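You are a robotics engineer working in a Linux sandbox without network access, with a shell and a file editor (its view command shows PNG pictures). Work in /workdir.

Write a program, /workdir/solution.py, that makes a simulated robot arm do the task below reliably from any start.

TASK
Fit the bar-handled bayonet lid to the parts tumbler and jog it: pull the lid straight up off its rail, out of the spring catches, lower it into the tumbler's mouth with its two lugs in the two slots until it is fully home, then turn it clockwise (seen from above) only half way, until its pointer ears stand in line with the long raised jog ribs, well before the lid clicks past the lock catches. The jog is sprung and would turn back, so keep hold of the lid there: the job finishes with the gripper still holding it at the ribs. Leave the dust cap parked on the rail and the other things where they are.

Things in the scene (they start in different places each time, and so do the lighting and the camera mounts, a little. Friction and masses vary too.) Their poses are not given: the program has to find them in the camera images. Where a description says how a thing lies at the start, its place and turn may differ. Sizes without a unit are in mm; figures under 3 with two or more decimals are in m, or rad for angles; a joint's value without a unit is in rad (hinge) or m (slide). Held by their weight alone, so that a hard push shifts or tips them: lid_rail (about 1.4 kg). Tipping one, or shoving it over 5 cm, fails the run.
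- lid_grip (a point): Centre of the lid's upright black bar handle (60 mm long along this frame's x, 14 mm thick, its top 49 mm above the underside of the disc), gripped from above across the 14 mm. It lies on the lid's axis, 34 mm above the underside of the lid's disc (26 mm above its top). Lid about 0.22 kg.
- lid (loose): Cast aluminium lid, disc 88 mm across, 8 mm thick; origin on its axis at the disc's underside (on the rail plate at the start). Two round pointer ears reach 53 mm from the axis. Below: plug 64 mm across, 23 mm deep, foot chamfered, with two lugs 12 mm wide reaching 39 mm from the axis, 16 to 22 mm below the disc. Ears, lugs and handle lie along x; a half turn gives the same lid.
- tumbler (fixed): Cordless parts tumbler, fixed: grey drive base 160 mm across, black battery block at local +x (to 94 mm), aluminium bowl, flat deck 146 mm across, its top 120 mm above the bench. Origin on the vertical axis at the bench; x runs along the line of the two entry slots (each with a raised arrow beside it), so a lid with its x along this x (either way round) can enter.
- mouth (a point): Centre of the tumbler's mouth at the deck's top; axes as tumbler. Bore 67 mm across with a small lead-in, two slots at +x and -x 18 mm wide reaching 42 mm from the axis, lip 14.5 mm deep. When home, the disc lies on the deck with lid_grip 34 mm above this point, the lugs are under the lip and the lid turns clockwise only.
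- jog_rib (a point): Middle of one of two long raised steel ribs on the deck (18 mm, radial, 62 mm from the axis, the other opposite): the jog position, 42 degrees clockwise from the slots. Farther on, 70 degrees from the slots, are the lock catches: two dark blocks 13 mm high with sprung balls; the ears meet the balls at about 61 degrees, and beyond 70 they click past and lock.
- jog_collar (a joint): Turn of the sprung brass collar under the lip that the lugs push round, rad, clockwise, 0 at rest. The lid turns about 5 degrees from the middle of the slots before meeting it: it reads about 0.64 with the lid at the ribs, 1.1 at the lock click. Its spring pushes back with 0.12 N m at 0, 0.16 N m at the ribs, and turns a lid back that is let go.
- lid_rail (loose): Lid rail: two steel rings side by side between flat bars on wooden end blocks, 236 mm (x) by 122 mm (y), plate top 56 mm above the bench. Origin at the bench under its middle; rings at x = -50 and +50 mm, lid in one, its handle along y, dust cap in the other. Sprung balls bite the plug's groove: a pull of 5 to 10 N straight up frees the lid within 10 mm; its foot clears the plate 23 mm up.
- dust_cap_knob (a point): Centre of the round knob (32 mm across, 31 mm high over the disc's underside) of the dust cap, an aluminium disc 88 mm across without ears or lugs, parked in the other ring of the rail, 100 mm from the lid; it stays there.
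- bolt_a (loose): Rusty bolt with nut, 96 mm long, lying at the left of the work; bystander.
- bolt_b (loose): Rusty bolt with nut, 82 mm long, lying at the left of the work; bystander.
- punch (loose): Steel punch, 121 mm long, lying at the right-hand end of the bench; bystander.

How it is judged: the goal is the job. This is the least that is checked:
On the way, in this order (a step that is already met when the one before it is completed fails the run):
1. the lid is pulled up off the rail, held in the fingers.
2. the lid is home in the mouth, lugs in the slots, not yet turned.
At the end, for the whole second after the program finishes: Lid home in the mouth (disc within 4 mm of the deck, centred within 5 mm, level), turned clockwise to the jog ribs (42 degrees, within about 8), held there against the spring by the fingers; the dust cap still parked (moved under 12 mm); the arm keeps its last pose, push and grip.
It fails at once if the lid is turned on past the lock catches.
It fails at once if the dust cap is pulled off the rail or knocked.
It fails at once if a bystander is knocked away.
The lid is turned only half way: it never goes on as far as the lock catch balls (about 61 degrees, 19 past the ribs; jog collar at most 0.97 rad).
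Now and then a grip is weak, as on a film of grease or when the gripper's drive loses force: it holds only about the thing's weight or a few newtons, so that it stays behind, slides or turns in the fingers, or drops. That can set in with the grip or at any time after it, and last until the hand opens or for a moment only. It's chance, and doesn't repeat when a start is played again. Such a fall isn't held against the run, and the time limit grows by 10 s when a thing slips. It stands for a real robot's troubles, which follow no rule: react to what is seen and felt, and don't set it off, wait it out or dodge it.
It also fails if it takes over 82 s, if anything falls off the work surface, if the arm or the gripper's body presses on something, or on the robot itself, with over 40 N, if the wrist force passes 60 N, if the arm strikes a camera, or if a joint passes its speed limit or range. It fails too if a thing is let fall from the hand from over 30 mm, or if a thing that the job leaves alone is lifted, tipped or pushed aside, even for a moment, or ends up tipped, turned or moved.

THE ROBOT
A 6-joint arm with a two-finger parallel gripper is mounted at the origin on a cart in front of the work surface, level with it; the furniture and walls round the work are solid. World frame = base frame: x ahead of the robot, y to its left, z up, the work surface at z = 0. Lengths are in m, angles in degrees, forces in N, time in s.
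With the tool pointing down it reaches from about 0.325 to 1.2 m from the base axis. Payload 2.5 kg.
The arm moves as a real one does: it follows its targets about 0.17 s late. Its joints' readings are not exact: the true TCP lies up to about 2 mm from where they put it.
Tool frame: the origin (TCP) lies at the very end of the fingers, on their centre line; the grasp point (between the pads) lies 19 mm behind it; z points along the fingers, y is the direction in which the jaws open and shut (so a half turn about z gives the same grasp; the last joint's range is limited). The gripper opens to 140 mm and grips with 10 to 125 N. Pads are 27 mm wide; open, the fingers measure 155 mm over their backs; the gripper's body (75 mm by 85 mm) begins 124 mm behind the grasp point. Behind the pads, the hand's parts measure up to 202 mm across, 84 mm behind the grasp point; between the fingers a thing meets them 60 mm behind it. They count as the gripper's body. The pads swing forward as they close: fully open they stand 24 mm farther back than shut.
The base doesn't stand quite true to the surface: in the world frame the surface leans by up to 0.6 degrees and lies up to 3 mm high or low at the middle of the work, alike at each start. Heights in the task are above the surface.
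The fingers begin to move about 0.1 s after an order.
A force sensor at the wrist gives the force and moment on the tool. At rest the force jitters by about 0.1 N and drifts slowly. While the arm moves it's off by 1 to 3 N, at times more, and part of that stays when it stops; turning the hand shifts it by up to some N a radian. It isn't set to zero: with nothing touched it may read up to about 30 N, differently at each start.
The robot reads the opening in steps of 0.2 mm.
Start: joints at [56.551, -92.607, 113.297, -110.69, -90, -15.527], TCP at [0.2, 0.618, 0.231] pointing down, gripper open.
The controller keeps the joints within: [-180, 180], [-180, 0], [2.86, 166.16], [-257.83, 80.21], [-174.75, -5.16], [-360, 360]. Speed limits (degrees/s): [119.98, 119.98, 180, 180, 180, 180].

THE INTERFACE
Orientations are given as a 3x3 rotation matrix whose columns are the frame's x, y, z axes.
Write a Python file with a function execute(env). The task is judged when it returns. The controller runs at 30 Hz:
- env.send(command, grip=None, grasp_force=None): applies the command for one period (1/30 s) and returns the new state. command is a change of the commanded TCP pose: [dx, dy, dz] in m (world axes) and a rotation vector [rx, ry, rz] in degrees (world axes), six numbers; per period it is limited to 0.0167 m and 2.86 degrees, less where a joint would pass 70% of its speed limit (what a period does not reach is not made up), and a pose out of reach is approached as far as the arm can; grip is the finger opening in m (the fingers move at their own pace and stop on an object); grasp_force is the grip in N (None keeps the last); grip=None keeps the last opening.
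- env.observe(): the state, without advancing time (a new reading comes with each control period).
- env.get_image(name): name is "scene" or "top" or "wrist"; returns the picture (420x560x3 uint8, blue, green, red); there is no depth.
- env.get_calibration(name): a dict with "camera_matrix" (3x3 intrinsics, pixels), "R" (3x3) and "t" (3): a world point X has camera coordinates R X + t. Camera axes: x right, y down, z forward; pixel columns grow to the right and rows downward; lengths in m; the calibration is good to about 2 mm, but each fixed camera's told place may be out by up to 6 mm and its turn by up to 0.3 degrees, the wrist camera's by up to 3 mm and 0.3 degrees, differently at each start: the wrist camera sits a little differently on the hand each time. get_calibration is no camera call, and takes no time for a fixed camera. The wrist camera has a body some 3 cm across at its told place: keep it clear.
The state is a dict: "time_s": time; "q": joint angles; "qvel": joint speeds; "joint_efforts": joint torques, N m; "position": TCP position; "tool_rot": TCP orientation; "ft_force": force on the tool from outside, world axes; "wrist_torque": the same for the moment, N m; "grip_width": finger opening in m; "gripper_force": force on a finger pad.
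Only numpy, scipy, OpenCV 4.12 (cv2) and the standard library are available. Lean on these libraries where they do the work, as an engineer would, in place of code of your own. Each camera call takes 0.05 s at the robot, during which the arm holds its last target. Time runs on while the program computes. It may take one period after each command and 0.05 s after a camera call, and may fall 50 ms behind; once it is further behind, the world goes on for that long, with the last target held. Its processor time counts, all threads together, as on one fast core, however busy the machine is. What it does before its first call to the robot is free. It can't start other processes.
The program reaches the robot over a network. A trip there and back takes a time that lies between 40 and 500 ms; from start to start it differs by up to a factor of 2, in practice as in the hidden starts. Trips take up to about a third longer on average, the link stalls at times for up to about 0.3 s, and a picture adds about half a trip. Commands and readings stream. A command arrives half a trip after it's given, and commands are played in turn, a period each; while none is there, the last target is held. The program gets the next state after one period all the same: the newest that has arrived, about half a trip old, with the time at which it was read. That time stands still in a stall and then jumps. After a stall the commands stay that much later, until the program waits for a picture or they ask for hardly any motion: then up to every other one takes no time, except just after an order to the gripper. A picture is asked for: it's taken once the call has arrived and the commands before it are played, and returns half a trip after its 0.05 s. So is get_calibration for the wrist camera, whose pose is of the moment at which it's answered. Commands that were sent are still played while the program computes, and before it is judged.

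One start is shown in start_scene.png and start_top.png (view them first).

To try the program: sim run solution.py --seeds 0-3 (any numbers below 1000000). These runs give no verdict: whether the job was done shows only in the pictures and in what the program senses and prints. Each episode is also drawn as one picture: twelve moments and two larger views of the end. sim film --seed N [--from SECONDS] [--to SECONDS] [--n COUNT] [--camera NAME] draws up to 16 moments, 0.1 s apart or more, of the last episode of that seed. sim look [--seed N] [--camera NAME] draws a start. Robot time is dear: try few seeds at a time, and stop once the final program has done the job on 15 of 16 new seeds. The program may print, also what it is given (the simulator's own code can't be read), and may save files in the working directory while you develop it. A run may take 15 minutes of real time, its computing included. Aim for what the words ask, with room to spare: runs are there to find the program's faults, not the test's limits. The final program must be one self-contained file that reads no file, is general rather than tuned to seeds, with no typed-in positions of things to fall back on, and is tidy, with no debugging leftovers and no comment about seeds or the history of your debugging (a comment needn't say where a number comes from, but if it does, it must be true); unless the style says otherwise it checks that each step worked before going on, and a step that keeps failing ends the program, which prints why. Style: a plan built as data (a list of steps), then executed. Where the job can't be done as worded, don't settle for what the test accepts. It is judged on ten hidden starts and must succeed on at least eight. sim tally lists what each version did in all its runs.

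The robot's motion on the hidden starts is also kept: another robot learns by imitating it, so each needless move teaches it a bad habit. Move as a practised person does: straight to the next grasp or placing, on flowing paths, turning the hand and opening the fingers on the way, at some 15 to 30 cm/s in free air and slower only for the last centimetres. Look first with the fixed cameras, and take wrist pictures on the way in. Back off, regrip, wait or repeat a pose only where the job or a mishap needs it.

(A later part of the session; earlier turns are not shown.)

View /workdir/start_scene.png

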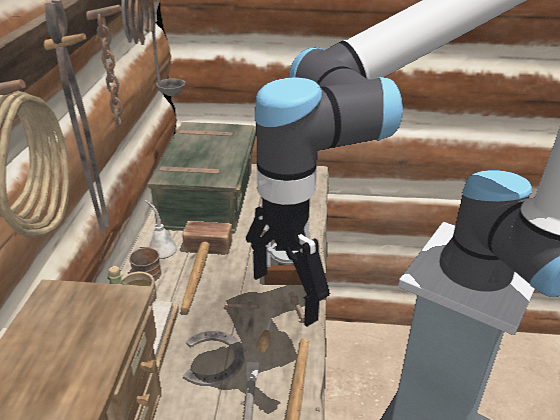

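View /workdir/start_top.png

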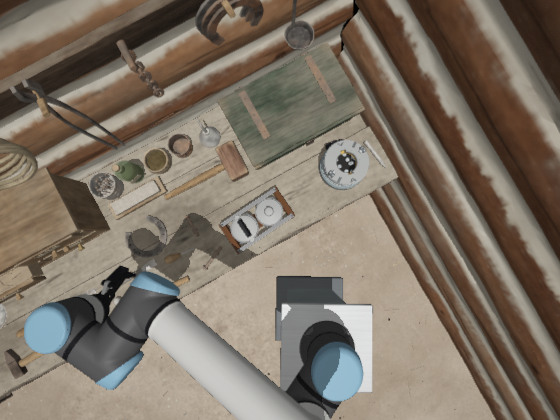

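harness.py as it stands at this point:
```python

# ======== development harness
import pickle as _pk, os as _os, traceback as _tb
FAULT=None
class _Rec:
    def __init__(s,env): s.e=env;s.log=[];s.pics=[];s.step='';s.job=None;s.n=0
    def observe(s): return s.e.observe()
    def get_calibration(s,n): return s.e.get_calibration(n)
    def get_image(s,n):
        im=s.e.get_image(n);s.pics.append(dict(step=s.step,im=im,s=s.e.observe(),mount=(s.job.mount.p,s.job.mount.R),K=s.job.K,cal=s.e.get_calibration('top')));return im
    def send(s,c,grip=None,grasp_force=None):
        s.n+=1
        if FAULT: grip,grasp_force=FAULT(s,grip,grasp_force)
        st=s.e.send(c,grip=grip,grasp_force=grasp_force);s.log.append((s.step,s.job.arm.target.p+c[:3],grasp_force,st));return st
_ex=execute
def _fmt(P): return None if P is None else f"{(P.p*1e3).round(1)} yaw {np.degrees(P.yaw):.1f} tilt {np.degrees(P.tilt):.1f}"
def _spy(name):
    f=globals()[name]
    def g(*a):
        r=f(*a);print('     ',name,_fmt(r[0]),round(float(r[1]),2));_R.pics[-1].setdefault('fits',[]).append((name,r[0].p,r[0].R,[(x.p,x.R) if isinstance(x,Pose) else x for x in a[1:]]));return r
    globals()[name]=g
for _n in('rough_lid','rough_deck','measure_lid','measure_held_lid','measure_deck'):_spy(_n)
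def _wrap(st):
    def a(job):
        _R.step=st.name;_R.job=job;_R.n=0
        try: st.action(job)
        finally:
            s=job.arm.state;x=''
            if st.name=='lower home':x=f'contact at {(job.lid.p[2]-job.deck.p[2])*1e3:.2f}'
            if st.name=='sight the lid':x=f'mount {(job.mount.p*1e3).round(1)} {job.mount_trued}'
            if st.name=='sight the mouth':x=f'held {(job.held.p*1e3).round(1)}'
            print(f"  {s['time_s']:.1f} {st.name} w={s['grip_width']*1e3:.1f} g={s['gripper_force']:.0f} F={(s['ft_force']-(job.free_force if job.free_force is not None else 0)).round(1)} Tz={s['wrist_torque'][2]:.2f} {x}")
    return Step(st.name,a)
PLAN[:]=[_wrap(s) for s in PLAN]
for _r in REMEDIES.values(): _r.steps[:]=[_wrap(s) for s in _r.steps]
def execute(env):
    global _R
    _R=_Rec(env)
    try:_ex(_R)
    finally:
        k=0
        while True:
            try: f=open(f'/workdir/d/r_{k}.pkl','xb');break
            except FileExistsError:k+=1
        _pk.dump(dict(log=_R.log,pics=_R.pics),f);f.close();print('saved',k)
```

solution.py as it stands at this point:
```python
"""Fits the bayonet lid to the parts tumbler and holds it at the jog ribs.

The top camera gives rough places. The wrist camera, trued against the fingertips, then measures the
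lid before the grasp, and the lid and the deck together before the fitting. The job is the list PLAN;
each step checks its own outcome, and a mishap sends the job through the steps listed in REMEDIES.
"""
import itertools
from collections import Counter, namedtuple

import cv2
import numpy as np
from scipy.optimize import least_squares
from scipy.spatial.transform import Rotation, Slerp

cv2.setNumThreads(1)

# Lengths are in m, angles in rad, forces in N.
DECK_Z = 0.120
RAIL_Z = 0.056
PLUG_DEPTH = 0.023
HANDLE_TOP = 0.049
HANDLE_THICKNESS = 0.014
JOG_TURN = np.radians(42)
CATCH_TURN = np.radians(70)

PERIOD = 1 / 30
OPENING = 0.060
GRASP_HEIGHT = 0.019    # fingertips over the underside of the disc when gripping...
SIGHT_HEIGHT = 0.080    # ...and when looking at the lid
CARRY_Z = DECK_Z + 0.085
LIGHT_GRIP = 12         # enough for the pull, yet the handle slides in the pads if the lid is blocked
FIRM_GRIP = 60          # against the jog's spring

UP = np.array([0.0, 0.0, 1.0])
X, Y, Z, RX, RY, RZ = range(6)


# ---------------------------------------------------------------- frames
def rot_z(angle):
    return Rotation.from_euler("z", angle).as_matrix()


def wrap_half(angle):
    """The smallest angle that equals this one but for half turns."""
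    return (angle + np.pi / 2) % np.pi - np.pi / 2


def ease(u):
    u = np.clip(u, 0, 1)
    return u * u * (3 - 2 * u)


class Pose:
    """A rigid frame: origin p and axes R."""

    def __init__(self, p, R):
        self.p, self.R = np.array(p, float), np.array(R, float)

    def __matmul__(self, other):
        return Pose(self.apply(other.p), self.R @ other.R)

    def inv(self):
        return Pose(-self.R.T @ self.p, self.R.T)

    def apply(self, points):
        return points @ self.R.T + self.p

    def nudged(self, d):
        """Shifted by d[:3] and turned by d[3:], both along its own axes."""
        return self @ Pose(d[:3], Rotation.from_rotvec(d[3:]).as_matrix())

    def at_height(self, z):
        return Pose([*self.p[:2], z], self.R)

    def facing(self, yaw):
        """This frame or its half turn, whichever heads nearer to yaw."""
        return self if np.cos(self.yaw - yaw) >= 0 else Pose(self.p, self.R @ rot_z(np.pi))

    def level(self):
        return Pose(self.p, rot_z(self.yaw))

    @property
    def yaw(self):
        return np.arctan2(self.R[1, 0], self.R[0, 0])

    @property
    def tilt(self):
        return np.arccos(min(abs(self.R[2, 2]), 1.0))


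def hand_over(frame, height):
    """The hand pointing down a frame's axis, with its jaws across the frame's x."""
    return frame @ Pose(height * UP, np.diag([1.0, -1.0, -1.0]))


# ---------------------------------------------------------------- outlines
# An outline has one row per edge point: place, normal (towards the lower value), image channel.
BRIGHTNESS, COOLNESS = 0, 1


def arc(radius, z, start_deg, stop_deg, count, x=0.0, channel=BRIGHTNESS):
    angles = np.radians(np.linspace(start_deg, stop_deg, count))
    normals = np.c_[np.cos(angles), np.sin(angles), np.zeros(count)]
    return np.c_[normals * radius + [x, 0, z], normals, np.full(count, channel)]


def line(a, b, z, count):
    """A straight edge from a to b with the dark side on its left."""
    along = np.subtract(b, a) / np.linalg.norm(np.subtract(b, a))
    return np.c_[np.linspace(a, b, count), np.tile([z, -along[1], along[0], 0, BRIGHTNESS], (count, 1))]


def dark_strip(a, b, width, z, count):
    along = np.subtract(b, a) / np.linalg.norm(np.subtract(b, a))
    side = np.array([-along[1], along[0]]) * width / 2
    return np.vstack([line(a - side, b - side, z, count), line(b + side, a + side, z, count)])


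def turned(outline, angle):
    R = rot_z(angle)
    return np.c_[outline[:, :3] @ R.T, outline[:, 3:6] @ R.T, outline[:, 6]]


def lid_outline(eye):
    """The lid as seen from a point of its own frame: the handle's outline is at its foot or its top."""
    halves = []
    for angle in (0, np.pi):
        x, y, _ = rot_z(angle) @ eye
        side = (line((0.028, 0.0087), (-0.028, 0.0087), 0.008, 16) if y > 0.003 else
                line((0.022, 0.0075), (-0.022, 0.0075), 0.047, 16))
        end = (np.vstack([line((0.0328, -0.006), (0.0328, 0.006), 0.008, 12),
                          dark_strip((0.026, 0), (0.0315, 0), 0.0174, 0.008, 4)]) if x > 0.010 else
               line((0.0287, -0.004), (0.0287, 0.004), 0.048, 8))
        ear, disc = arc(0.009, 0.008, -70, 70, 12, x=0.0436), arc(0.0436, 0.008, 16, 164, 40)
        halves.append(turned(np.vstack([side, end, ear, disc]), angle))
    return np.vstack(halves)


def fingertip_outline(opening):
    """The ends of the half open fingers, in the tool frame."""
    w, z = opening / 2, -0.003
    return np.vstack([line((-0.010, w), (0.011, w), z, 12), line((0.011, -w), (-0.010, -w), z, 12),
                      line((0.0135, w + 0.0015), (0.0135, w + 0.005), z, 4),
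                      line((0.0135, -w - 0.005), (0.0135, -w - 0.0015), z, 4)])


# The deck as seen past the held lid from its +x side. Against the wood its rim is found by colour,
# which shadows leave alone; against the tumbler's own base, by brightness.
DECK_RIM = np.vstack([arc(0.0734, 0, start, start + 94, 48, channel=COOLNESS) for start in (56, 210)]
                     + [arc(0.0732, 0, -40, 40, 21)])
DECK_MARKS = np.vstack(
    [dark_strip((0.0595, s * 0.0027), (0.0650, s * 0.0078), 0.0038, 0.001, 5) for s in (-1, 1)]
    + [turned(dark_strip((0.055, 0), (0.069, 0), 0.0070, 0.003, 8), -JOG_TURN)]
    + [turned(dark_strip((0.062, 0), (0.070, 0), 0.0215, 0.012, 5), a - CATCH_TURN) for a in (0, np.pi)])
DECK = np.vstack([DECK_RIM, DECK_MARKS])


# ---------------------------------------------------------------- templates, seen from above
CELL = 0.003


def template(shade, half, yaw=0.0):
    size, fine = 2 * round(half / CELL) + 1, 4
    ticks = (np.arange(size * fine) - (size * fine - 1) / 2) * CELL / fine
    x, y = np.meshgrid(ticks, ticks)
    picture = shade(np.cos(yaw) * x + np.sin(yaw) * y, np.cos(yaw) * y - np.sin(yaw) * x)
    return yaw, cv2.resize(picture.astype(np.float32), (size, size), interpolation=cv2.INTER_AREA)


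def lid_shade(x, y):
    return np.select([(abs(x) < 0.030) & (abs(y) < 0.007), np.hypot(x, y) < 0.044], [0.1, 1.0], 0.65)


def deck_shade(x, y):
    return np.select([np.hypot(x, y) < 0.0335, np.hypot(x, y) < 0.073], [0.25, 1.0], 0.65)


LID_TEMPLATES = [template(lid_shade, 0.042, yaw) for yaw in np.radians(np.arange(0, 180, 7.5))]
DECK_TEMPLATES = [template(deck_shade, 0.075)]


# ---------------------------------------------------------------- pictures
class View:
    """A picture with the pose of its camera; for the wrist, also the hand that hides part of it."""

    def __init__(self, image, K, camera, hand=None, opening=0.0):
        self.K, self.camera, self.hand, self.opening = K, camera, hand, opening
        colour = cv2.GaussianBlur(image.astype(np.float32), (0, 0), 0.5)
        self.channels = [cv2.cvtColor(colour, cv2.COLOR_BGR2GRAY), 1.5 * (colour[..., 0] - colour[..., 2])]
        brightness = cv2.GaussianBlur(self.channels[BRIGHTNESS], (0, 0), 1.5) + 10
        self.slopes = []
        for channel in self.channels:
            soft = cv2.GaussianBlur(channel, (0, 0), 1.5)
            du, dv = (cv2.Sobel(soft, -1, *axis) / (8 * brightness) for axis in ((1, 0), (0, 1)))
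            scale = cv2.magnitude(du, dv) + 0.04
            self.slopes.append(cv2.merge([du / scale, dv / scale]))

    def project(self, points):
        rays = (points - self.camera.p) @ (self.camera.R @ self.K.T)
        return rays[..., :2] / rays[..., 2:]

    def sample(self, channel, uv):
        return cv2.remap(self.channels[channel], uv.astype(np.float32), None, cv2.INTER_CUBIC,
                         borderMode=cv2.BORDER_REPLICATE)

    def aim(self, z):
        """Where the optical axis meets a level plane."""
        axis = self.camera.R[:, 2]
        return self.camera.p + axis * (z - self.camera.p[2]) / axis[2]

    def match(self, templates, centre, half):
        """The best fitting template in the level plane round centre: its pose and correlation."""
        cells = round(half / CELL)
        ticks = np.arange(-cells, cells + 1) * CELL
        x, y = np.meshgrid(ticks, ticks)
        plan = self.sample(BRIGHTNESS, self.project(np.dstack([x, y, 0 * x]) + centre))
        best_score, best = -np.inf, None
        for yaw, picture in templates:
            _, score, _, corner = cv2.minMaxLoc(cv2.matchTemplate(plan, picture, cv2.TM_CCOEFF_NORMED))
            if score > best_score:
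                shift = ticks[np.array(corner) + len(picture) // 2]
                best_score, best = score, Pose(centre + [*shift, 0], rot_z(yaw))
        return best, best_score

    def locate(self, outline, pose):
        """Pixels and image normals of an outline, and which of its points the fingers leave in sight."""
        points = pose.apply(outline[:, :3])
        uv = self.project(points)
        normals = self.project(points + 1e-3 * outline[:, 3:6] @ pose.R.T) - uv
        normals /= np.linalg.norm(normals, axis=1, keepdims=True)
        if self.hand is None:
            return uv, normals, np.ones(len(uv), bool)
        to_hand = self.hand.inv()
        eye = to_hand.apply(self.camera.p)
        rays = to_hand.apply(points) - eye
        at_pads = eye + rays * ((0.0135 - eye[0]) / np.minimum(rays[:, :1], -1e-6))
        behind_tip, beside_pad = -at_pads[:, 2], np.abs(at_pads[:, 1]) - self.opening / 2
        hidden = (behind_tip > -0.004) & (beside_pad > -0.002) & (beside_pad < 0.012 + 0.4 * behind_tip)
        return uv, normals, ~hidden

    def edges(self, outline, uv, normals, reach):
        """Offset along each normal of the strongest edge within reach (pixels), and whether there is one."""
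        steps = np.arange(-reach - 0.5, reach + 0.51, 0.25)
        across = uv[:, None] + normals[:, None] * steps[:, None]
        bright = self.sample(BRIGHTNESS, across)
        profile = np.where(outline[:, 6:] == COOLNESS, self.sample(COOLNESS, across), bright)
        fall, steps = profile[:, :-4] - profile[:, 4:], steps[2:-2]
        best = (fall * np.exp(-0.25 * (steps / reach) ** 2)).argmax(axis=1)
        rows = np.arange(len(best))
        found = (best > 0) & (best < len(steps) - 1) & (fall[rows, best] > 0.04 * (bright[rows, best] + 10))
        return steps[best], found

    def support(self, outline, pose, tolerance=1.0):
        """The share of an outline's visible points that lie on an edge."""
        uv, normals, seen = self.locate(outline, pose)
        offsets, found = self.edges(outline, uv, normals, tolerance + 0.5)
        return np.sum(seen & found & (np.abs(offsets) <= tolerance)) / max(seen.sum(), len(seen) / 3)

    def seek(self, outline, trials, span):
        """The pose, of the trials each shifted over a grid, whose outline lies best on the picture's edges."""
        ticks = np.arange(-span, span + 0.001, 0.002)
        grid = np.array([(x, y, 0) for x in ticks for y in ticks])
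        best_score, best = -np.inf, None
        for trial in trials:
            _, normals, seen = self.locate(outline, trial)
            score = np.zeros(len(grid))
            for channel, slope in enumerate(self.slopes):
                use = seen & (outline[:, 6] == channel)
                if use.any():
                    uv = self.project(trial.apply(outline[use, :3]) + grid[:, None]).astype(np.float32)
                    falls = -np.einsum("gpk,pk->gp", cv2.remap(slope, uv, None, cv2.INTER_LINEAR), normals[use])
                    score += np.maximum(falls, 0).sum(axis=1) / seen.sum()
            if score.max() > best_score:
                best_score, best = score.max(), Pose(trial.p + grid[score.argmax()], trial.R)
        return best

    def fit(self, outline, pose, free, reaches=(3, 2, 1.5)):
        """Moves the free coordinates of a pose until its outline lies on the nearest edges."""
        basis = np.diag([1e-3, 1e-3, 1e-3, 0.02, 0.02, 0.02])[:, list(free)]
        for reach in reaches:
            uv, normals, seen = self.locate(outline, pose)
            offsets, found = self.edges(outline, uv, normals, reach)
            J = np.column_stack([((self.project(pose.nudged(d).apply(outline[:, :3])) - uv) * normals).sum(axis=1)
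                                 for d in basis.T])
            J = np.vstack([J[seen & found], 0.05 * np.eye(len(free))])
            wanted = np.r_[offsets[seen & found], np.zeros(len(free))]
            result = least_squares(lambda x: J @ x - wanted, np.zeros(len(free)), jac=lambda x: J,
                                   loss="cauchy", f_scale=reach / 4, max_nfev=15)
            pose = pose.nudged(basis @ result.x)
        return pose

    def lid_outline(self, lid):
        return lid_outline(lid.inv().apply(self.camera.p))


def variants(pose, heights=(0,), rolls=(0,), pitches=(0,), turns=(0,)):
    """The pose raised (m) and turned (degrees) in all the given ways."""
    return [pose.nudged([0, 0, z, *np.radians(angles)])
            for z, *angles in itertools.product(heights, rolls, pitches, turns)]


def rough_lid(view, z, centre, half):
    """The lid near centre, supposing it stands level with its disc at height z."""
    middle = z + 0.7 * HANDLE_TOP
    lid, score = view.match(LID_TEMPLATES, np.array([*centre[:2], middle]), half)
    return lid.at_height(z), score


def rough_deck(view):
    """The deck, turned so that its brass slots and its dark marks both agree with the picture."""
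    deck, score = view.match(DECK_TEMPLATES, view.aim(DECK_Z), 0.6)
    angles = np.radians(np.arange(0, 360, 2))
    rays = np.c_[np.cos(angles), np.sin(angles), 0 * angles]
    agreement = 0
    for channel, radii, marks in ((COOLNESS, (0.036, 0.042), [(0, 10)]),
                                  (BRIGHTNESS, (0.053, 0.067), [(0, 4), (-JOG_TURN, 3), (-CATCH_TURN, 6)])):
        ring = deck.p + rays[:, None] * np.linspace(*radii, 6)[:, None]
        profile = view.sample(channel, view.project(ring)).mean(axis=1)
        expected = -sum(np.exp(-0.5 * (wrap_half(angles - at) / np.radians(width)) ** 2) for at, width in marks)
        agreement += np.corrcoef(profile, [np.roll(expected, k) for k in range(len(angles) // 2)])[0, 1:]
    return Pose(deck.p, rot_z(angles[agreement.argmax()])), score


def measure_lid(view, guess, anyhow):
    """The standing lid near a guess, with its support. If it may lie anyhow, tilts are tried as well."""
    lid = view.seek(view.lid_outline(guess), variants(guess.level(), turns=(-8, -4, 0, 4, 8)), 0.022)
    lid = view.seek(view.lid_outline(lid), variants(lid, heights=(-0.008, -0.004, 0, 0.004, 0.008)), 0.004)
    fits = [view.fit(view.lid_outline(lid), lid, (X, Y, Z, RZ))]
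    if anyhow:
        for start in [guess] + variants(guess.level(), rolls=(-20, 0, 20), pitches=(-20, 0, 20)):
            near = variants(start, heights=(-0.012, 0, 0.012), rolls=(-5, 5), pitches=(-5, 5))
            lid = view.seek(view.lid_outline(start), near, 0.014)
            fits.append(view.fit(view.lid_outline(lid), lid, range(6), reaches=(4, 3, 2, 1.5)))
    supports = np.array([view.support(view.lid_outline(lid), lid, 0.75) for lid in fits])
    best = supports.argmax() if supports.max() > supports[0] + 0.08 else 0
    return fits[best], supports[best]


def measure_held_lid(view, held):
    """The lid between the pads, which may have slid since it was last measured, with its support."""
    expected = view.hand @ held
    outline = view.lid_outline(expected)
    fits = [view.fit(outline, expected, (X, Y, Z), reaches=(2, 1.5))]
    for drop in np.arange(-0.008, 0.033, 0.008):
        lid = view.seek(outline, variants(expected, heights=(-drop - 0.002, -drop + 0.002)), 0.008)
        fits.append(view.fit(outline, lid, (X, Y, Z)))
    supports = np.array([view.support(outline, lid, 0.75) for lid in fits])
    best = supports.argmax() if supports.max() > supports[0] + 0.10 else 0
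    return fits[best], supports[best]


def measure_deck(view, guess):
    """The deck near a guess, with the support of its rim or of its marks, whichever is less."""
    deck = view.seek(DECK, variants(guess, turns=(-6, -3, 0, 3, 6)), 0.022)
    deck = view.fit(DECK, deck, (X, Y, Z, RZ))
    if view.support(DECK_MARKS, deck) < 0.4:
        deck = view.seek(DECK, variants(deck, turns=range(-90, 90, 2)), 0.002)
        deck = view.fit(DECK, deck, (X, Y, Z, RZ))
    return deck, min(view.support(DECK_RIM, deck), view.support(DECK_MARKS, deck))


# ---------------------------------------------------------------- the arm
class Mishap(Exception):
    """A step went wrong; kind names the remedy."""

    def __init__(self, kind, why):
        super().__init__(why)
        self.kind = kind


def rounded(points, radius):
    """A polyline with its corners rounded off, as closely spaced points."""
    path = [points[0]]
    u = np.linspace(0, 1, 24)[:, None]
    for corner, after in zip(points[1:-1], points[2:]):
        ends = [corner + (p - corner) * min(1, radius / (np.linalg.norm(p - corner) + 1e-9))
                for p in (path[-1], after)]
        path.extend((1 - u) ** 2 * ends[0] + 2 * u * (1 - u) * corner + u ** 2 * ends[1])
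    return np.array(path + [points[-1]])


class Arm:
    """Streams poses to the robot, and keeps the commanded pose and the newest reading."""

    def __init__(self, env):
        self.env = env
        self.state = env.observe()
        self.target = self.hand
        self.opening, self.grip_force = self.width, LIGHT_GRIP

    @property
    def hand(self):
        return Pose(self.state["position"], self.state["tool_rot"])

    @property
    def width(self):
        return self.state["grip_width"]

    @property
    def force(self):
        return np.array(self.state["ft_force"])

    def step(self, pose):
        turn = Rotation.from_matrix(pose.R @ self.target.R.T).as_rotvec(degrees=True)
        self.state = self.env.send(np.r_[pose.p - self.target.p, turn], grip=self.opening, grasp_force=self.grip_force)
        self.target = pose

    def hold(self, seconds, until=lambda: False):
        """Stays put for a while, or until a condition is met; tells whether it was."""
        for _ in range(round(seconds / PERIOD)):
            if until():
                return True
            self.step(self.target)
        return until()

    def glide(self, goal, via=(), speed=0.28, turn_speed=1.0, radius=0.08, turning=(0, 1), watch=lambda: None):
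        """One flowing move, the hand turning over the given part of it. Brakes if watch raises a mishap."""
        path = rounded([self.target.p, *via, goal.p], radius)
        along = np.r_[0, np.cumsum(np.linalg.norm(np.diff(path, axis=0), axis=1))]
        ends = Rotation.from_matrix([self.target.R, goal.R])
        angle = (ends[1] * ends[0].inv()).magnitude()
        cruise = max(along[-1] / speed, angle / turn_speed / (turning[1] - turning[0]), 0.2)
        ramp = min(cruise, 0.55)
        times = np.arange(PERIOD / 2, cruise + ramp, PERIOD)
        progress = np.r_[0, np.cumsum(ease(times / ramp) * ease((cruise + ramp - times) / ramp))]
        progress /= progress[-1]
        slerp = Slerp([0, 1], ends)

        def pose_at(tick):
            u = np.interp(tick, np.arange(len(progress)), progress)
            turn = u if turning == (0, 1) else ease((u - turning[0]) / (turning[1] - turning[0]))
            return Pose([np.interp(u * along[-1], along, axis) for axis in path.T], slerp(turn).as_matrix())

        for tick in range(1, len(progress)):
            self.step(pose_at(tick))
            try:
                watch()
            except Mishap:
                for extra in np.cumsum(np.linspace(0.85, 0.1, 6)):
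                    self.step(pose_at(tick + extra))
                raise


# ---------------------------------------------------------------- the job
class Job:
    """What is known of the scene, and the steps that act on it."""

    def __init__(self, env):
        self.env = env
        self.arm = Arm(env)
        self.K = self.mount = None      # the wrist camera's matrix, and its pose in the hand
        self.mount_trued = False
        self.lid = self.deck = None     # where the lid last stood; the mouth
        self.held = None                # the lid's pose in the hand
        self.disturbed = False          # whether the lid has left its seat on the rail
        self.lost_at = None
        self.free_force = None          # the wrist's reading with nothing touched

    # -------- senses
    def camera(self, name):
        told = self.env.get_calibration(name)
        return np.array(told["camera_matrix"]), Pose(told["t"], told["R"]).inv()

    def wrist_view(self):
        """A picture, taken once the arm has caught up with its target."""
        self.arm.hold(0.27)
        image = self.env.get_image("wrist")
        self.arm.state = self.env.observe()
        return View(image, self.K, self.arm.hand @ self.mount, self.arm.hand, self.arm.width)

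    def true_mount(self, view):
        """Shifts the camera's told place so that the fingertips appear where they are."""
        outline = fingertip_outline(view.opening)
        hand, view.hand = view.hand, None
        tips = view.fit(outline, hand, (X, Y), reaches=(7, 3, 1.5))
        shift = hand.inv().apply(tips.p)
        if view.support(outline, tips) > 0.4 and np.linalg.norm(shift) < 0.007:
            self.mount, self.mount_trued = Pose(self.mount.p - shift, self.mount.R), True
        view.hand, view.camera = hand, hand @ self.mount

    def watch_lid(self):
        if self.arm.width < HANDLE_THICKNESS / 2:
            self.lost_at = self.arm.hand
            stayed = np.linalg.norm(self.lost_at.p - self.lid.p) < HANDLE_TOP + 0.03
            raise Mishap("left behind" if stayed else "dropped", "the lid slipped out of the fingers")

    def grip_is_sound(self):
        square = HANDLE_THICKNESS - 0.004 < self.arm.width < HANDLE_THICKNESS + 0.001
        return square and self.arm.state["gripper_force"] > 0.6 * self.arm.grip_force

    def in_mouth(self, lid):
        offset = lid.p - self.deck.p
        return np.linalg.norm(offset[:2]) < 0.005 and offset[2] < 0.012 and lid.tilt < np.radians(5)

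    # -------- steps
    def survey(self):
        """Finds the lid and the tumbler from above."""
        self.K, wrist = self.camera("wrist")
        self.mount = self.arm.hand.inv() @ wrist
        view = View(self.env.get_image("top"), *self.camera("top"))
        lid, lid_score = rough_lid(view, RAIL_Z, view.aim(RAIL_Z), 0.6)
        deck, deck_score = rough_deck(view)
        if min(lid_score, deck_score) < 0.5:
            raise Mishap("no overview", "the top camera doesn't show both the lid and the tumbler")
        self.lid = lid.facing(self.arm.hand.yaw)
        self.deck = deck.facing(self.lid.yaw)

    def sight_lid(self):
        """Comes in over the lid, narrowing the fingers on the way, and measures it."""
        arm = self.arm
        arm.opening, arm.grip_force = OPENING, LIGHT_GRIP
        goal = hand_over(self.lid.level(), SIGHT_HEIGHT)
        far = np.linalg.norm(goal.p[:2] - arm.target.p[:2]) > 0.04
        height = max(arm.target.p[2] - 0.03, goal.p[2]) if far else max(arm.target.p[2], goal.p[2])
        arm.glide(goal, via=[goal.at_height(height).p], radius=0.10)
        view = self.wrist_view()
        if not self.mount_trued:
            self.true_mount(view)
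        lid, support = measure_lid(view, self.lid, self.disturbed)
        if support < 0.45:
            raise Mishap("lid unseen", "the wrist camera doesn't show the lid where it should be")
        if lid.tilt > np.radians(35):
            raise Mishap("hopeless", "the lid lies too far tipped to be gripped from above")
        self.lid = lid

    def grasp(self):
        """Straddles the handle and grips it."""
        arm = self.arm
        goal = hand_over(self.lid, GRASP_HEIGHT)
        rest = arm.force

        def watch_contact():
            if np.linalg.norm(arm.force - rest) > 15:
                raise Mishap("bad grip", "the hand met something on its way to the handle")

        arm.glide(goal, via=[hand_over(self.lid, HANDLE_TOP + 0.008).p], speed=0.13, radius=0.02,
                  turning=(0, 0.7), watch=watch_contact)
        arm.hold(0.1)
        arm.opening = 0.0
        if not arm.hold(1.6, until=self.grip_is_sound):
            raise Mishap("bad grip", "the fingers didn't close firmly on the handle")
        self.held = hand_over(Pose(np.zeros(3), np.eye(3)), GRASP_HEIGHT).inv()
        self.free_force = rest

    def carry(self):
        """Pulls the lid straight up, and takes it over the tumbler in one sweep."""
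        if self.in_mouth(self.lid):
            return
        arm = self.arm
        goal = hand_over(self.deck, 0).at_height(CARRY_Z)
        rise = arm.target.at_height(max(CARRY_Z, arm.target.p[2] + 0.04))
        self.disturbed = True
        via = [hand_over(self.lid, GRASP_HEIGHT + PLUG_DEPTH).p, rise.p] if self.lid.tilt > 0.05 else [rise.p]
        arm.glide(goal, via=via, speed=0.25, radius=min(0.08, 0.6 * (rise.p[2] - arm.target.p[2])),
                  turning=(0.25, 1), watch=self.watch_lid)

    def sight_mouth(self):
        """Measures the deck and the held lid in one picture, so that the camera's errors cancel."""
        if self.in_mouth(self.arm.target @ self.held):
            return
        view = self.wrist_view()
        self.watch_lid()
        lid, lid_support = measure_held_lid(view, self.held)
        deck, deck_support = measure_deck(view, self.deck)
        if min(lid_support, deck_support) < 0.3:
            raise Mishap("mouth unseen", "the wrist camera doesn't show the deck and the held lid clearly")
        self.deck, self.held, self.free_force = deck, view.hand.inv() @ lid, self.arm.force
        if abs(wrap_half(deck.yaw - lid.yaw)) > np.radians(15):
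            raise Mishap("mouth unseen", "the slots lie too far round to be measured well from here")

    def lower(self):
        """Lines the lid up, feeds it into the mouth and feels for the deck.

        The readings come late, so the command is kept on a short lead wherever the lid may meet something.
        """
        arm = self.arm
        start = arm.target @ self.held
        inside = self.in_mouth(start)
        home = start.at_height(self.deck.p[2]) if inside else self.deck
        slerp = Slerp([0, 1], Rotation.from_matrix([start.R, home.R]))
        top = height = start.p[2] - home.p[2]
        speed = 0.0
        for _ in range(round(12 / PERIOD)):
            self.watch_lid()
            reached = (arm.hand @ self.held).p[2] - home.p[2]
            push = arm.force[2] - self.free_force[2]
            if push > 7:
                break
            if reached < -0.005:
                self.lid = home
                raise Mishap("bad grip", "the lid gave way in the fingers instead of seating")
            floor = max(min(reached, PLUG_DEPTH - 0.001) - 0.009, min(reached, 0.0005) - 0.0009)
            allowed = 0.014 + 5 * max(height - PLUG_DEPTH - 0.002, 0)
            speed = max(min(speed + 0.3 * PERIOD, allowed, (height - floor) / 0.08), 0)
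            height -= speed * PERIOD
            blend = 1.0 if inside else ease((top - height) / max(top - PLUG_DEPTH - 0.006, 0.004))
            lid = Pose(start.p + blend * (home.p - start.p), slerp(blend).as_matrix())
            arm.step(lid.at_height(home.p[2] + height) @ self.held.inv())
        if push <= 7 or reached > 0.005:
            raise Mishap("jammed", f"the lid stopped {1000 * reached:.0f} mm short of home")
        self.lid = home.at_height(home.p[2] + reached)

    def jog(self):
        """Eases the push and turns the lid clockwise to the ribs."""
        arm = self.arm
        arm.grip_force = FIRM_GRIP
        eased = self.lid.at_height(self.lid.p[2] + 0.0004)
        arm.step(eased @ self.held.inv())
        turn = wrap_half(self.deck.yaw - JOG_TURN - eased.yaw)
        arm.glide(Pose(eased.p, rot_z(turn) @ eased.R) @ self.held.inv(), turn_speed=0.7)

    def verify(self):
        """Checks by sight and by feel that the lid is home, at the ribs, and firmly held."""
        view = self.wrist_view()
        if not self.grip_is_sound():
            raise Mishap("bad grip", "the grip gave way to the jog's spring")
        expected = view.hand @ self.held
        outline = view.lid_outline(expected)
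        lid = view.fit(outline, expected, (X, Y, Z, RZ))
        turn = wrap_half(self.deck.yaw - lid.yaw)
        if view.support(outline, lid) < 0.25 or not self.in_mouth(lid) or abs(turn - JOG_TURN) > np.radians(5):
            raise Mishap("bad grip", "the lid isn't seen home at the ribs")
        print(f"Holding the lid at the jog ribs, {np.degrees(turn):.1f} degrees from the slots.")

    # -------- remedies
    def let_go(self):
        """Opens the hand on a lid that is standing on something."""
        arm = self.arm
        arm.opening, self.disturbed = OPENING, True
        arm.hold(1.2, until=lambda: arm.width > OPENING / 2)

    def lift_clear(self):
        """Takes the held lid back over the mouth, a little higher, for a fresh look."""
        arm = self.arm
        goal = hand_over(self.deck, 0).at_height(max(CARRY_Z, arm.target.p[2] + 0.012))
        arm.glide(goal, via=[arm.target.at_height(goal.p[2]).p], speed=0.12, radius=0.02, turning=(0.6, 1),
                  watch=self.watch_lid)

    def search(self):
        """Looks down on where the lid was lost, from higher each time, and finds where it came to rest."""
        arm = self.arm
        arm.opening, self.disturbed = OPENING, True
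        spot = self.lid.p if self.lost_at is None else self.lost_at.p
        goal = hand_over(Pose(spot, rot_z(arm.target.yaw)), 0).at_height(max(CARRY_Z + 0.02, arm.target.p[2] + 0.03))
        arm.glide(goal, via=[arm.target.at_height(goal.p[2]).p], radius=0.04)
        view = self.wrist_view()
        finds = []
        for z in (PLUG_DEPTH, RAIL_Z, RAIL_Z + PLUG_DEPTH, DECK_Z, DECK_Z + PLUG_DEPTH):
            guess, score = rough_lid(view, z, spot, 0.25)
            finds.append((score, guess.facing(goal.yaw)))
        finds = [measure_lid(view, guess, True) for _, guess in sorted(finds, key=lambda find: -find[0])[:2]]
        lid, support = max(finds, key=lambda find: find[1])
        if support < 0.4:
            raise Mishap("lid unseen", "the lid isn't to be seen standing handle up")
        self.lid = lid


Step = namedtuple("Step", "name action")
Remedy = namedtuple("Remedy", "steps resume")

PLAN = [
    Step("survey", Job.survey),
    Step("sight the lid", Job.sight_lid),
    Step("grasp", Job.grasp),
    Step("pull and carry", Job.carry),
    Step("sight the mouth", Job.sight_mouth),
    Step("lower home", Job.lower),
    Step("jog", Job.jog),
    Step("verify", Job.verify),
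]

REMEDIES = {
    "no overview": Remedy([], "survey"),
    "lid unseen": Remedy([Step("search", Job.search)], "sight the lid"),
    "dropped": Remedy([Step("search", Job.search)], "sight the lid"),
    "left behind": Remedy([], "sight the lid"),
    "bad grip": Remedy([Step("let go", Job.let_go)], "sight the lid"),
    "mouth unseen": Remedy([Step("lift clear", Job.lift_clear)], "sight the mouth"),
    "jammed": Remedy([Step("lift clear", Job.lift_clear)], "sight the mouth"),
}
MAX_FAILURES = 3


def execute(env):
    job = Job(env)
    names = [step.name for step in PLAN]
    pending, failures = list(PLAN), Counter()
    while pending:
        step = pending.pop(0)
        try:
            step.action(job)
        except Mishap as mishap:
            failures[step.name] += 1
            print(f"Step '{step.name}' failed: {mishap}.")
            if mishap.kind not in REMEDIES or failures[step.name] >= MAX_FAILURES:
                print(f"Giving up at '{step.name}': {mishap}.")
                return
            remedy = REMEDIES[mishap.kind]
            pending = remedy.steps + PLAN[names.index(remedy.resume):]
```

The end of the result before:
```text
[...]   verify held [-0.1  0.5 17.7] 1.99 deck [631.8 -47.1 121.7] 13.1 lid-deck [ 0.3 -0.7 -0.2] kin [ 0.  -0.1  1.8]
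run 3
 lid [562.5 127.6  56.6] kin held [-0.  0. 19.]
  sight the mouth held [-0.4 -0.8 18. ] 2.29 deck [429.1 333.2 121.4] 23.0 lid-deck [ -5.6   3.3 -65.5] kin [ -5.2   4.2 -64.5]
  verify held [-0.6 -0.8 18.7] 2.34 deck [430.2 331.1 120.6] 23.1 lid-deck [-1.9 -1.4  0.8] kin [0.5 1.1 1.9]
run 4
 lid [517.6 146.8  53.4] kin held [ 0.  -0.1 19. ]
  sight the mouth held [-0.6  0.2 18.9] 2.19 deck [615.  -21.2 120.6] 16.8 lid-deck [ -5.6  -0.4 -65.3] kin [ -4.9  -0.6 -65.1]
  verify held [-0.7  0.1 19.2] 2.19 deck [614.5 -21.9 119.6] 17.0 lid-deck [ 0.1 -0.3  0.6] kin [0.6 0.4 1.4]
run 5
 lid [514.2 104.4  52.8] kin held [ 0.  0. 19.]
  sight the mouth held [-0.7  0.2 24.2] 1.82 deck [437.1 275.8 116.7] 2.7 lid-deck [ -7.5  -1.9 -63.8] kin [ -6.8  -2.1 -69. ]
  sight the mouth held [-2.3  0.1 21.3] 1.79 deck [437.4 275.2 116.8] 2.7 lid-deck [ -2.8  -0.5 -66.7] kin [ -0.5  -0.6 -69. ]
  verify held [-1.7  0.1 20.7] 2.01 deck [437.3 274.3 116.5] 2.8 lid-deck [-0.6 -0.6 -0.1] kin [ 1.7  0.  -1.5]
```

```bash
cd /workdir; python3 - <<'E'
s=open('solution.py').read()
def rep(a,b,n=1):
    global s
    assert s.count(a)==n,a
    s=s.replace(a,b)
rep('''def lid_outline(eye):''','''FOOT_END, TOP_END = np.array([0.0328, 0, 0.008]), np.array([0.0287, 0, 0.048])
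HANDLE_FOOT = np.vstack([line((FOOT_END[0], -0.006), (FOOT_END[0], 0.006), FOOT_END[2], 12),
                         dark_strip((0.026, 0), (0.0315, 0), 0.0174, FOOT_END[2], 4)])
HANDLE_TOP_END = line((TOP_END[0], -0.004), (TOP_END[0], 0.004), TOP_END[2], 10)
HANDLE_ENDS = np.vstack([HANDLE_FOOT, turned(HANDLE_TOP_END, np.pi)])


def lid_outline(eye):''')
rep('''        end = (np.vstack([line((0.0328, -0.006), (0.0328, 0.006), 0.008, 12),
                          dark_strip((0.026, 0), (0.0315, 0), 0.0174, 0.008, 4)]) if x > 0.010 else
               line((0.0287, -0.004), (0.0287, 0.004), 0.048, 8))
''','''        end = HANDLE_FOOT if x > 0.010 else HANDLE_TOP_END
''')
rep("arc(0.0734, 0, start","arc(0.0736, 0, start");rep("arc(0.0732, 0, -40","arc(0.0733, 0, -40")
rep('''line((0.0135, w + 0.0015), (0.0135, w + 0.005), z, 4)''','''line((0.0123, w + 0.0015), (0.0123, w + 0.005), z, 4)''')
rep('''line((0.0135, -w - 0.005), (0.0135, -w - 0.0015), z, 4)''','''line((0.0123, -w - 0.005), (0.0123, -w - 0.0015), z, 4)''')
rep('''line((-0.010, w), (0.011, w), z, 12), line((0.011, -w), (-0.010, -w), z, 12)''','''line((-0.010, w), (0.010, w), z, 12), line((0.010, -w), (-0.010, -w), z, 12)''')
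a=s.index('def measure_held_lid');b=s.index('def measure_deck')
s=s[:a]+'''def measure_held_lid(view, held):
    """The lid between the pads, with its support. It may have slid, so the black handle's ends are sought."""
    expected = view.hand @ held
    shifts = np.array(list(itertools.product(np.arange(-0.008, 0.008, 0.0005), [0], np.arange(-0.032, 0.014, 0.0007))))
    score = -10 * np.linalg.norm(shifts, axis=1)
    outward = np.outer([0.0008, -0.0008, -0.002, -0.003, -0.004, -0.005], [1, 0, 0])
    for probe in (FOOT_END + outward, (TOP_END + outward) * [-1, 1, 1]):
        shade = view.sample(BRIGHTNESS, view.project(expected.apply(probe + shifts[:, None]))) + 10
        score += np.log(shade[:, 0] / shade[:, 1:].max(axis=1))
    lid = view.fit(HANDLE_ENDS, expected.nudged([*shifts[score.argmax()], 0, 0, 0]), (X, Y, Z), reaches=(2, 1.5))
    return lid, view.support(HANDLE_ENDS, lid)


'''+s[b:]
rep('''        if push <= 7 or reached > 0.005:
            raise Mishap("jammed", f"the lid stopped {1000 * reached:.0f} mm short of home")
        self.lid = home.at_height(home.p[2] + reached)
''','''        self.lid = home.at_height(home.p[2] + reached)
        if push <= 7 or reached > 0.003:
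            kind = "stopped early" if self.in_mouth(self.lid) and not inside else "jammed"
            raise Mishap(kind, f"the lid stopped {1000 * reached:.0f} mm short of home")
''')
rep("offset[2] < 0.012 and","offset[2] < 0.016 and")
rep('''    def lift_clear(self):''','''    def remeasure(self):
        """Takes the push off a lid that stopped in the bore, and looks whether it has slid in the fingers."""
        self.arm.step(self.lid @ self.held.inv())
        view = self.wrist_view()
        self.watch_lid()
        lid, support = measure_held_lid(view, self.held)
        if support < 0.3:
            raise Mishap("mouth unseen", "the wrist camera doesn't show the held lid clearly")
        self.held, self.free_force = view.hand.inv() @ lid, self.free_force

    def lift_clear(self):'''.replace("self.held, self.free_force = view.hand.inv() @ lid, self.free_force","self.held = view.hand.inv() @ lid"))
rep('''    "jammed": Remedy''','''    "stopped early": Remedy([Step("remeasure", Job.remeasure)], "lower home"),
    "jammed": Remedy''')
rep('''        expected = view.hand @ self.held
        outline = view.lid_outline(expected)
        lid = view.fit(outline, expected, (X, Y, Z, RZ))
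        turn''','''        lid, support = measure_held_lid(view, self.held)
        turn''')
rep("if view.support(outline, lid) < 0.25 or not","if support < 0.3 or not")
open('solution.py','w').write(s)
h=open('harness.py').read()
h=h.replace("if st.name=='lower home':x=f'contact at {(job.lid.p[2]-job.deck.p[2])*1e3:.2f}'","""if st.name=='lower home':
                L=[l[3] for l in _R.log if l[0]==st.name and .003<l[3]['position'][2]-job.lid.p[2]-job.held.p[2]<.009]
                x=f"contact at {(job.lid.p[2]-job.deck.p[2])*1e3:.2f} rub {(job.arm.hand.R.T@(np.mean([l['ft_force'] for l in L],0)-job.free_force)).round(1) if L else ''}\"""")
open('harness.py','w').write(h)
E
mk(){ cat solution.py harness.py > $1; cat >> $1; }
mk fa.py <<'E'
_done=[0]
def FAULT(r,g,f):
    if r.step=='pull and carry' and r.n==42 and not _done[0]: _done[0]=1
    if 0<_done[0]<9: _done[0]+=1; return .03,f
    return g,f
E
mk fb.py <<'E'
_done=[0]
def FAULT(r,g,f):
    if r.step=='sight the mouth' and not _done[0]: _done[0]=1
    if 0<_done[0]<7: _done[0]+=1; return .03,f
    return g,f
E
sim run fa.py --seeds 8-9 ; sim run fb.py --seeds 10-11
```

```text
seed 8: ran (18.5 s, 2.21 s of it while the program computed)
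  peaks (forces smoothed over 0.04 s; joint_speed as a share of its limit): {'wrist_N': 5.26, 'joint_speed': 0.27}
  printed:
          rough_lid [607.9  -6.7  56. ] yaw 30.0 tilt 0.0 0.78
          rough_deck [457.6 258.6 120. ] yaw 52.0 tilt 0.0 0.83
      0.0 survey w=139.9 g=0 F=[-0.1  0.4  6.4] Tz=-0.01 
          measure_lid [613.6  -8.2  55.2] yaw 27.1 tilt 0.0 0.84
      5.6 sight the lid w=60.0 g=0 F=[-0.7  1.5  6.3] Tz=-0.02 mount [  74.9   -0.3 -224.6] True
      7.4 grasp w=13.5 g=14 F=[-0.8  0.2 -0.9] Tz=-0.02 
      9.6 pull and carry w=30.0 g=0 F=[ 0.6 -0.9  0.7] Tz=-0.02 
      10.7 sight the mouth w=0.0 g=0 F=[ 0.3 -0.8 -0. ] Tz=-0.01 held [ 0.  0. 19.]
    Step 'sight the mouth' failed: the lid slipped out of the fingers.
          rough_lid [511.6 324.5  23. ] yaw 135.0 tilt 0.0 0.65
          rough_lid [511.6 324.5  56. ] yaw 135.0 tilt 0.0 0.67
          rough_lid [511.6 324.5  79. ] yaw 135.0 tilt 0.0 0.65
          rough_lid [553.6 402.5 120. ] yaw 120.0 tilt 0.0 0.61
          rough_lid [541.6 462.5 143. ] yaw 52.5 tilt 0.0 0.62
          measure_lid [510.7 325.7  20.8] yaw 142.3 tilt 0.0 0.33
          measure_lid [510.6 325.8  21.4] yaw 142.2 tilt 0.0 0.32
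      12.2 search w=60.0 g=0 F=[ 0.  -0.7  0.1] Tz=-0.02 
    Step 'search' failed: the lid isn't to be seen standing handle up.
          rough_lid [511.6 324.5  23. ] yaw 135.0 tilt 0.0 0.66
          rough_lid [511.6 324.5  56. ] yaw 135.0 tilt 0.0 0.68
          rough_lid [511.6 324.5  79. ] yaw 135.0 tilt 0.0 0.67
          rough_lid [505.6 327.5 120. ] yaw 142.5 tilt 0.0 0.61
          rough_lid [550.6 402.5 143. ] yaw 120.0 tilt 0.0 0.58
          measure_lid [510.9 325.4  29.2] yaw 141.4 tilt 0.0 0.32
          measure_lid [510.9 325.4  29.3] yaw 141.4 tilt 0.0 0.32
      14.2 search w=60.0 g=0 F=[ 0.3 -0.6 -0.1] Tz=-0.02 
    Step 'search' failed: the lid isn't to be seen standing handle up.
          rough_lid [511.6 324.5  23. ] yaw 135.0 tilt 0.0 0.65
          rough_lid [511.6 324.5  56. ] yaw 135.0 tilt 0.0 0.68
          rough_lid [511.6 324.5  79. ] yaw 135.0 tilt 0.0 0.67
          rough_lid [508.6 327.5 120. ] yaw 135.0 tilt 0.0 0.62
          rough_lid [505.6 327.5 143. ] yaw 142.5 tilt 0.0 0.58
          measure_lid [511.  325.8  26.8] yaw 140.9 tilt 0.0 0.33
          measure_lid [511.2 326.   27. ] yaw 141.4 tilt 0.0 0.31
      16.2 search w=60.0 g=0 F=[ 0.3 -0.6 -0.2] Tz=-0.02 
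    Step 'search' failed: the lid isn't to be seen standing handle up.
    Giving up at 'search': the lid isn't to be seen standing handle up.
    saved 6
seed 9: ran (19.73 s, 0.84 s of it while the program computed)
  peaks (forces smoothed over 0.04 s; joint_speed as a share of its limit): {'wrist_N': 5.59, 'joint_speed': 0.26}
  printed:
          rough_lid [396.3 341.5  56. ] yaw 45.0 tilt 0.0 0.83
          rough_deck [639.  -7. 120.] yaw 50.0 tilt 0.0 0.84
      0.0 survey w=139.9 g=0 F=[-3.9 -2.6 -5.7] Tz=0.00 
          measure_lid [391.4 342.2  53.8] yaw 46.0 tilt 0.0 0.92
      3.8 sight the lid w=60.0 g=0 F=[-4.1 -3.  -5.7] Tz=0.06 mount [  73.8   -1.9 -224.7] True
      5.6 grasp w=13.5 g=16 F=[-2.5 -0.2 13.8] Tz=0.06 
      6.7 pull and carry w=0.0 g=0 F=[-0.8  0.8  0.2] Tz=0.05 
    Step 'pull and carry' failed: the lid slipped out of the fingers.
          measure_lid [391.4 342.3  53.8] yaw 45.9 tilt 0.0 0.92
      8.4 sight the lid w=60.0 g=0 F=[-0.1 -0.  -0.1] Tz=0.05 mount [  73.8   -1.9 -224.7] True
      10.5 grasp w=13.5 g=16 F=[-2.8 -2.8 16.9] Tz=0.11 
      11.7 pull and carry w=0.0 g=0 F=[-2.5  0.3 -0.7] Tz=0.06 
    Step 'pull and carry' failed: the lid slipped out of the fingers.
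          measure_lid [391.3 342.5  53.3] yaw 46.0 tilt 0.0 0.96
      13.5 sight the lid w=60.0 g=0 F=[-0.2  0.   0. ] Tz=0.07 mount [  73.8   -1.9 -224.7] True
      15.5 grasp w=13.5 g=14 F=[ 1.7 -0.2 -0. ] Tz=0.05 
      18.0 pull and carry w=0.0 g=0 F=[ 1.2 -0.  -0.3] Tz=0.05 
    Step 'pull and carry' failed: the lid slipped out of the fingers.
    Giving up at 'pull and carry': the lid slipped out of the fingers.
    saved 7
seed 8 drawn, picture: /workdir/pics/film_13_8.png
seed 9 drawn, picture: /workdir/pics/film_13_9.png
2 run
seed 10: stopped at 17.92 s: the force at the wrist passed 60 N (17.92 s, 2.67 s of it while the program computed)
  peaks (forces smoothed over 0.04 s; joint_speed as a share of its limit): {'wrist_N': 72.36, 'joint_speed': 0.45}
  printed:
          rough_lid [515.8 142.6  56. ] yaw 45.0 tilt 0.0 0.83
          rough_deck [417.8 317.8 120. ] yaw 8.0 tilt 0.0 0.84
      0.0 survey w=139.9 g=0 F=[ 2.5 13.1  7.6] Tz=0.32 
          measure_lid [519.4 140.3  53.9] yaw 43.3 tilt 0.0 0.88
      4.7 sight the lid w=60.0 g=0 F=[ 2.6 13.3  7.7] Tz=0.13 mount [  75.1    1.1 -224.7] True
      6.5 grasp w=13.5 g=15 F=[ 3.1 -1.3  0.2] Tz=0.12 
      8.2 pull and carry w=13.5 g=15 F=[-2.5  1.6 -1.9] Tz=-0.05 
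      9.3 sight the mouth w=0.0 g=0 F=[ 0.5 -0.  -0.1] Tz=-0.17 held [ 0.  0. 19.]
    Step 'sight the mouth' failed: the lid slipped out of the fingers.
          rough_lid [501.8 329.8  23. ] yaw 97.5 tilt 0.0 0.58
          rough_lid [501.8 329.8  56. ] yaw 97.5 tilt 0.0 0.58
          rough_lid [501.8 323.8  79. ] yaw 97.5 tilt 0.0 0.56
          rough_lid [447.8 515.8 120. ] yaw 52.5 tilt 0.0 0.53
          rough_lid [384.8 518.8 143. ] yaw 90.0 tilt 0.0 0.52
          measure_lid [500.8 329.5  39.8] yaw 95.1 tilt 0.0 0.34
          measure_lid [500.7 329.6  42.7] yaw 95.0 tilt 0.0 0.33
      10.6 search w=60.0 g=0 F=[ 0.3  0.4 -0.1] Tz=-0.18 
    Step 'search' failed: the lid isn't to be seen standing handle up.
          rough_lid [501.8 329.8  23. ] yaw 97.5 tilt 0.0 0.58
          rough_lid [501.8 329.8  56. ] yaw 97.5 tilt 0.0 0.57
          rough_lid [501.8 323.8  79. ] yaw 97.5 tilt 0.0 0.55
          rough_lid [621.8 215.8 120. ] yaw 120.0 tilt 0.0 0.56
          rough_lid [624.8 452.8 143. ] yaw 0.0 tilt 0.0 0.53
          measure_lid [501.5 328.3  24.1] yaw 95.2 tilt 0.0 0.39
          measure_lid [501.7 328.3  23. ] yaw 97.8 tilt 0.0 0.35
      12.8 search w=60.0 g=0 F=[ 0.4  0.3 -0.1] Tz=-0.18 
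    Step 'search' failed: the lid isn't to be seen standing handle up.
          rough_lid [330.8 515.8  23. ] yaw 105.0 tilt 0.0 0.57
          rough_lid [501.8 329.8  56. ] yaw 97.5 tilt 0.0 0.57
          rough_lid [501.8 326.8  79. ] yaw 97.5 tilt 0.0 0.55
          rough_lid [624.8 212.8 120. ] yaw 120.0 tilt 0.0 0.56
          rough_lid [447.8 512.8 143. ] yaw 52.5 tilt 0.0 0.54
          measure_lid [318.7 538.4  24.7] yaw -78.7 tilt 0.0 0.28
          measure_lid [498.8 325.8  -7.3] yaw 94.4 tilt 15.3 0.43
      15.0 search w=60.0 g=0 F=[ 0.4  0.4 -0.2] Tz=-0.19 
      17.7 sight the lid w=60.0 g=0 F=[-1.4 -0.6 -1.1] Tz=0.27 mount [  75.1    1.1 -224.7] True
    saved 8
seed 11: ran (26.55 s, 1.02 s of it while the program computed)
  peaks (forces smoothed over 0.04 s; joint_speed as a share of its limit): {'wrist_N': 12.98, 'joint_speed': 0.4}
  printed:
          rough_lid [571.2  90.4  56. ] yaw 22.5 tilt 0.0 0.79
          rough_deck [438.5 387.8 120. ] yaw 0.0 tilt 0.0 0.83
      0.0 survey w=139.9 g=0 F=[-5.9  3.7 -4.5] Tz=0.06 
          measure_lid [581.5  89.8  55.1] yaw 18.6 tilt 0.0 0.94
      5.0 sight the lid w=60.0 g=0 F=[-6.2  3.8 -4.3] Tz=0.07 mount [  75.8   -2.3 -224.6] True
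      6.8 grasp w=13.5 g=14 F=[ 0.6 -0.1  0.1] Tz=0.08 
      9.2 pull and carry w=13.5 g=14 F=[ 0.2 -1.2 -2.3] Tz=0.06 
      10.1 sight the mouth w=0.0 g=0 F=[-0.2  0.5 -0. ] Tz=0.07 held [ 0.  0. 19.]
    Step 'sight the mouth' failed: the lid slipped out of the fingers.
          rough_lid [531.6 384.7  23. ] yaw 90.0 tilt 0.0 0.57
          rough_lid [528.6 384.7  56. ] yaw 90.0 tilt 0.0 0.58
          rough_lid [528.6 384.7  79. ] yaw 90.0 tilt 0.0 0.54
          rough_lid [444.6 384.7 120. ] yaw 7.5 tilt 0.0 0.65
          rough_lid [450.6 387.7 143. ] yaw 7.5 tilt 0.0 0.67
          measure_lid [439.6 383.7 133.3] yaw 6.7 tilt 22.7 0.97
          measure_lid [439.6 383.7 133.1] yaw 6.8 tilt 22.9 0.96
      11.4 search w=60.0 g=0 F=[-0.1  0.4 -0.2] Tz=0.07 
          measure_lid [439.8 383.7 132.6] yaw 7.0 tilt 22.8 0.93
      13.5 sight the lid w=60.0 g=0 F=[-0.2  0.3  0. ] Tz=0.07 mount [  75.8   -2.3 -224.6] True
      15.9 grasp w=13.5 g=14 F=[ 1.2 -1.   1.5] Tz=0.28 
      17.0 pull and carry w=13.5 g=14 F=[ 2.1  0.5 -3.5] Tz=0.08 
          measure_held_lid [437.  387.5 187. ] yaw 0.0 tilt 0.0 1.0
          measure_deck [447.6 388.6 117.5] yaw -0.9 tilt 0.0 0.88
      17.9 sight the mouth w=13.5 g=14 F=[0. 0. 0.] Tz=0.06 held [-1.4  0.1 17.8]
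      22.4 lower home w=13.5 g=15 F=[-0.1 -1.3  7. ] Tz=0.10 contact at -1.05 rub [-0.4 -0.1 -0.2]
      24.1 jog w=11.9 g=59 F=[-0.1  0.   2.3] Tz=0.22 
          measure_held_lid [447.6 388.8 116.4] yaw -42.9 tilt 0.0 1.0
    Holding the lid at the jog ribs, 42.0 degrees from the slots.
      25.0 verify w=11.9 g=59 F=[-0.3  0.4  1.6] Tz=0.19 
    saved 9
seed 10 drawn, picture: /workdir/pics/film_15_10.png
seed 11 drawn, picture: /workdir/pics/film_15_11.png
2 run
```

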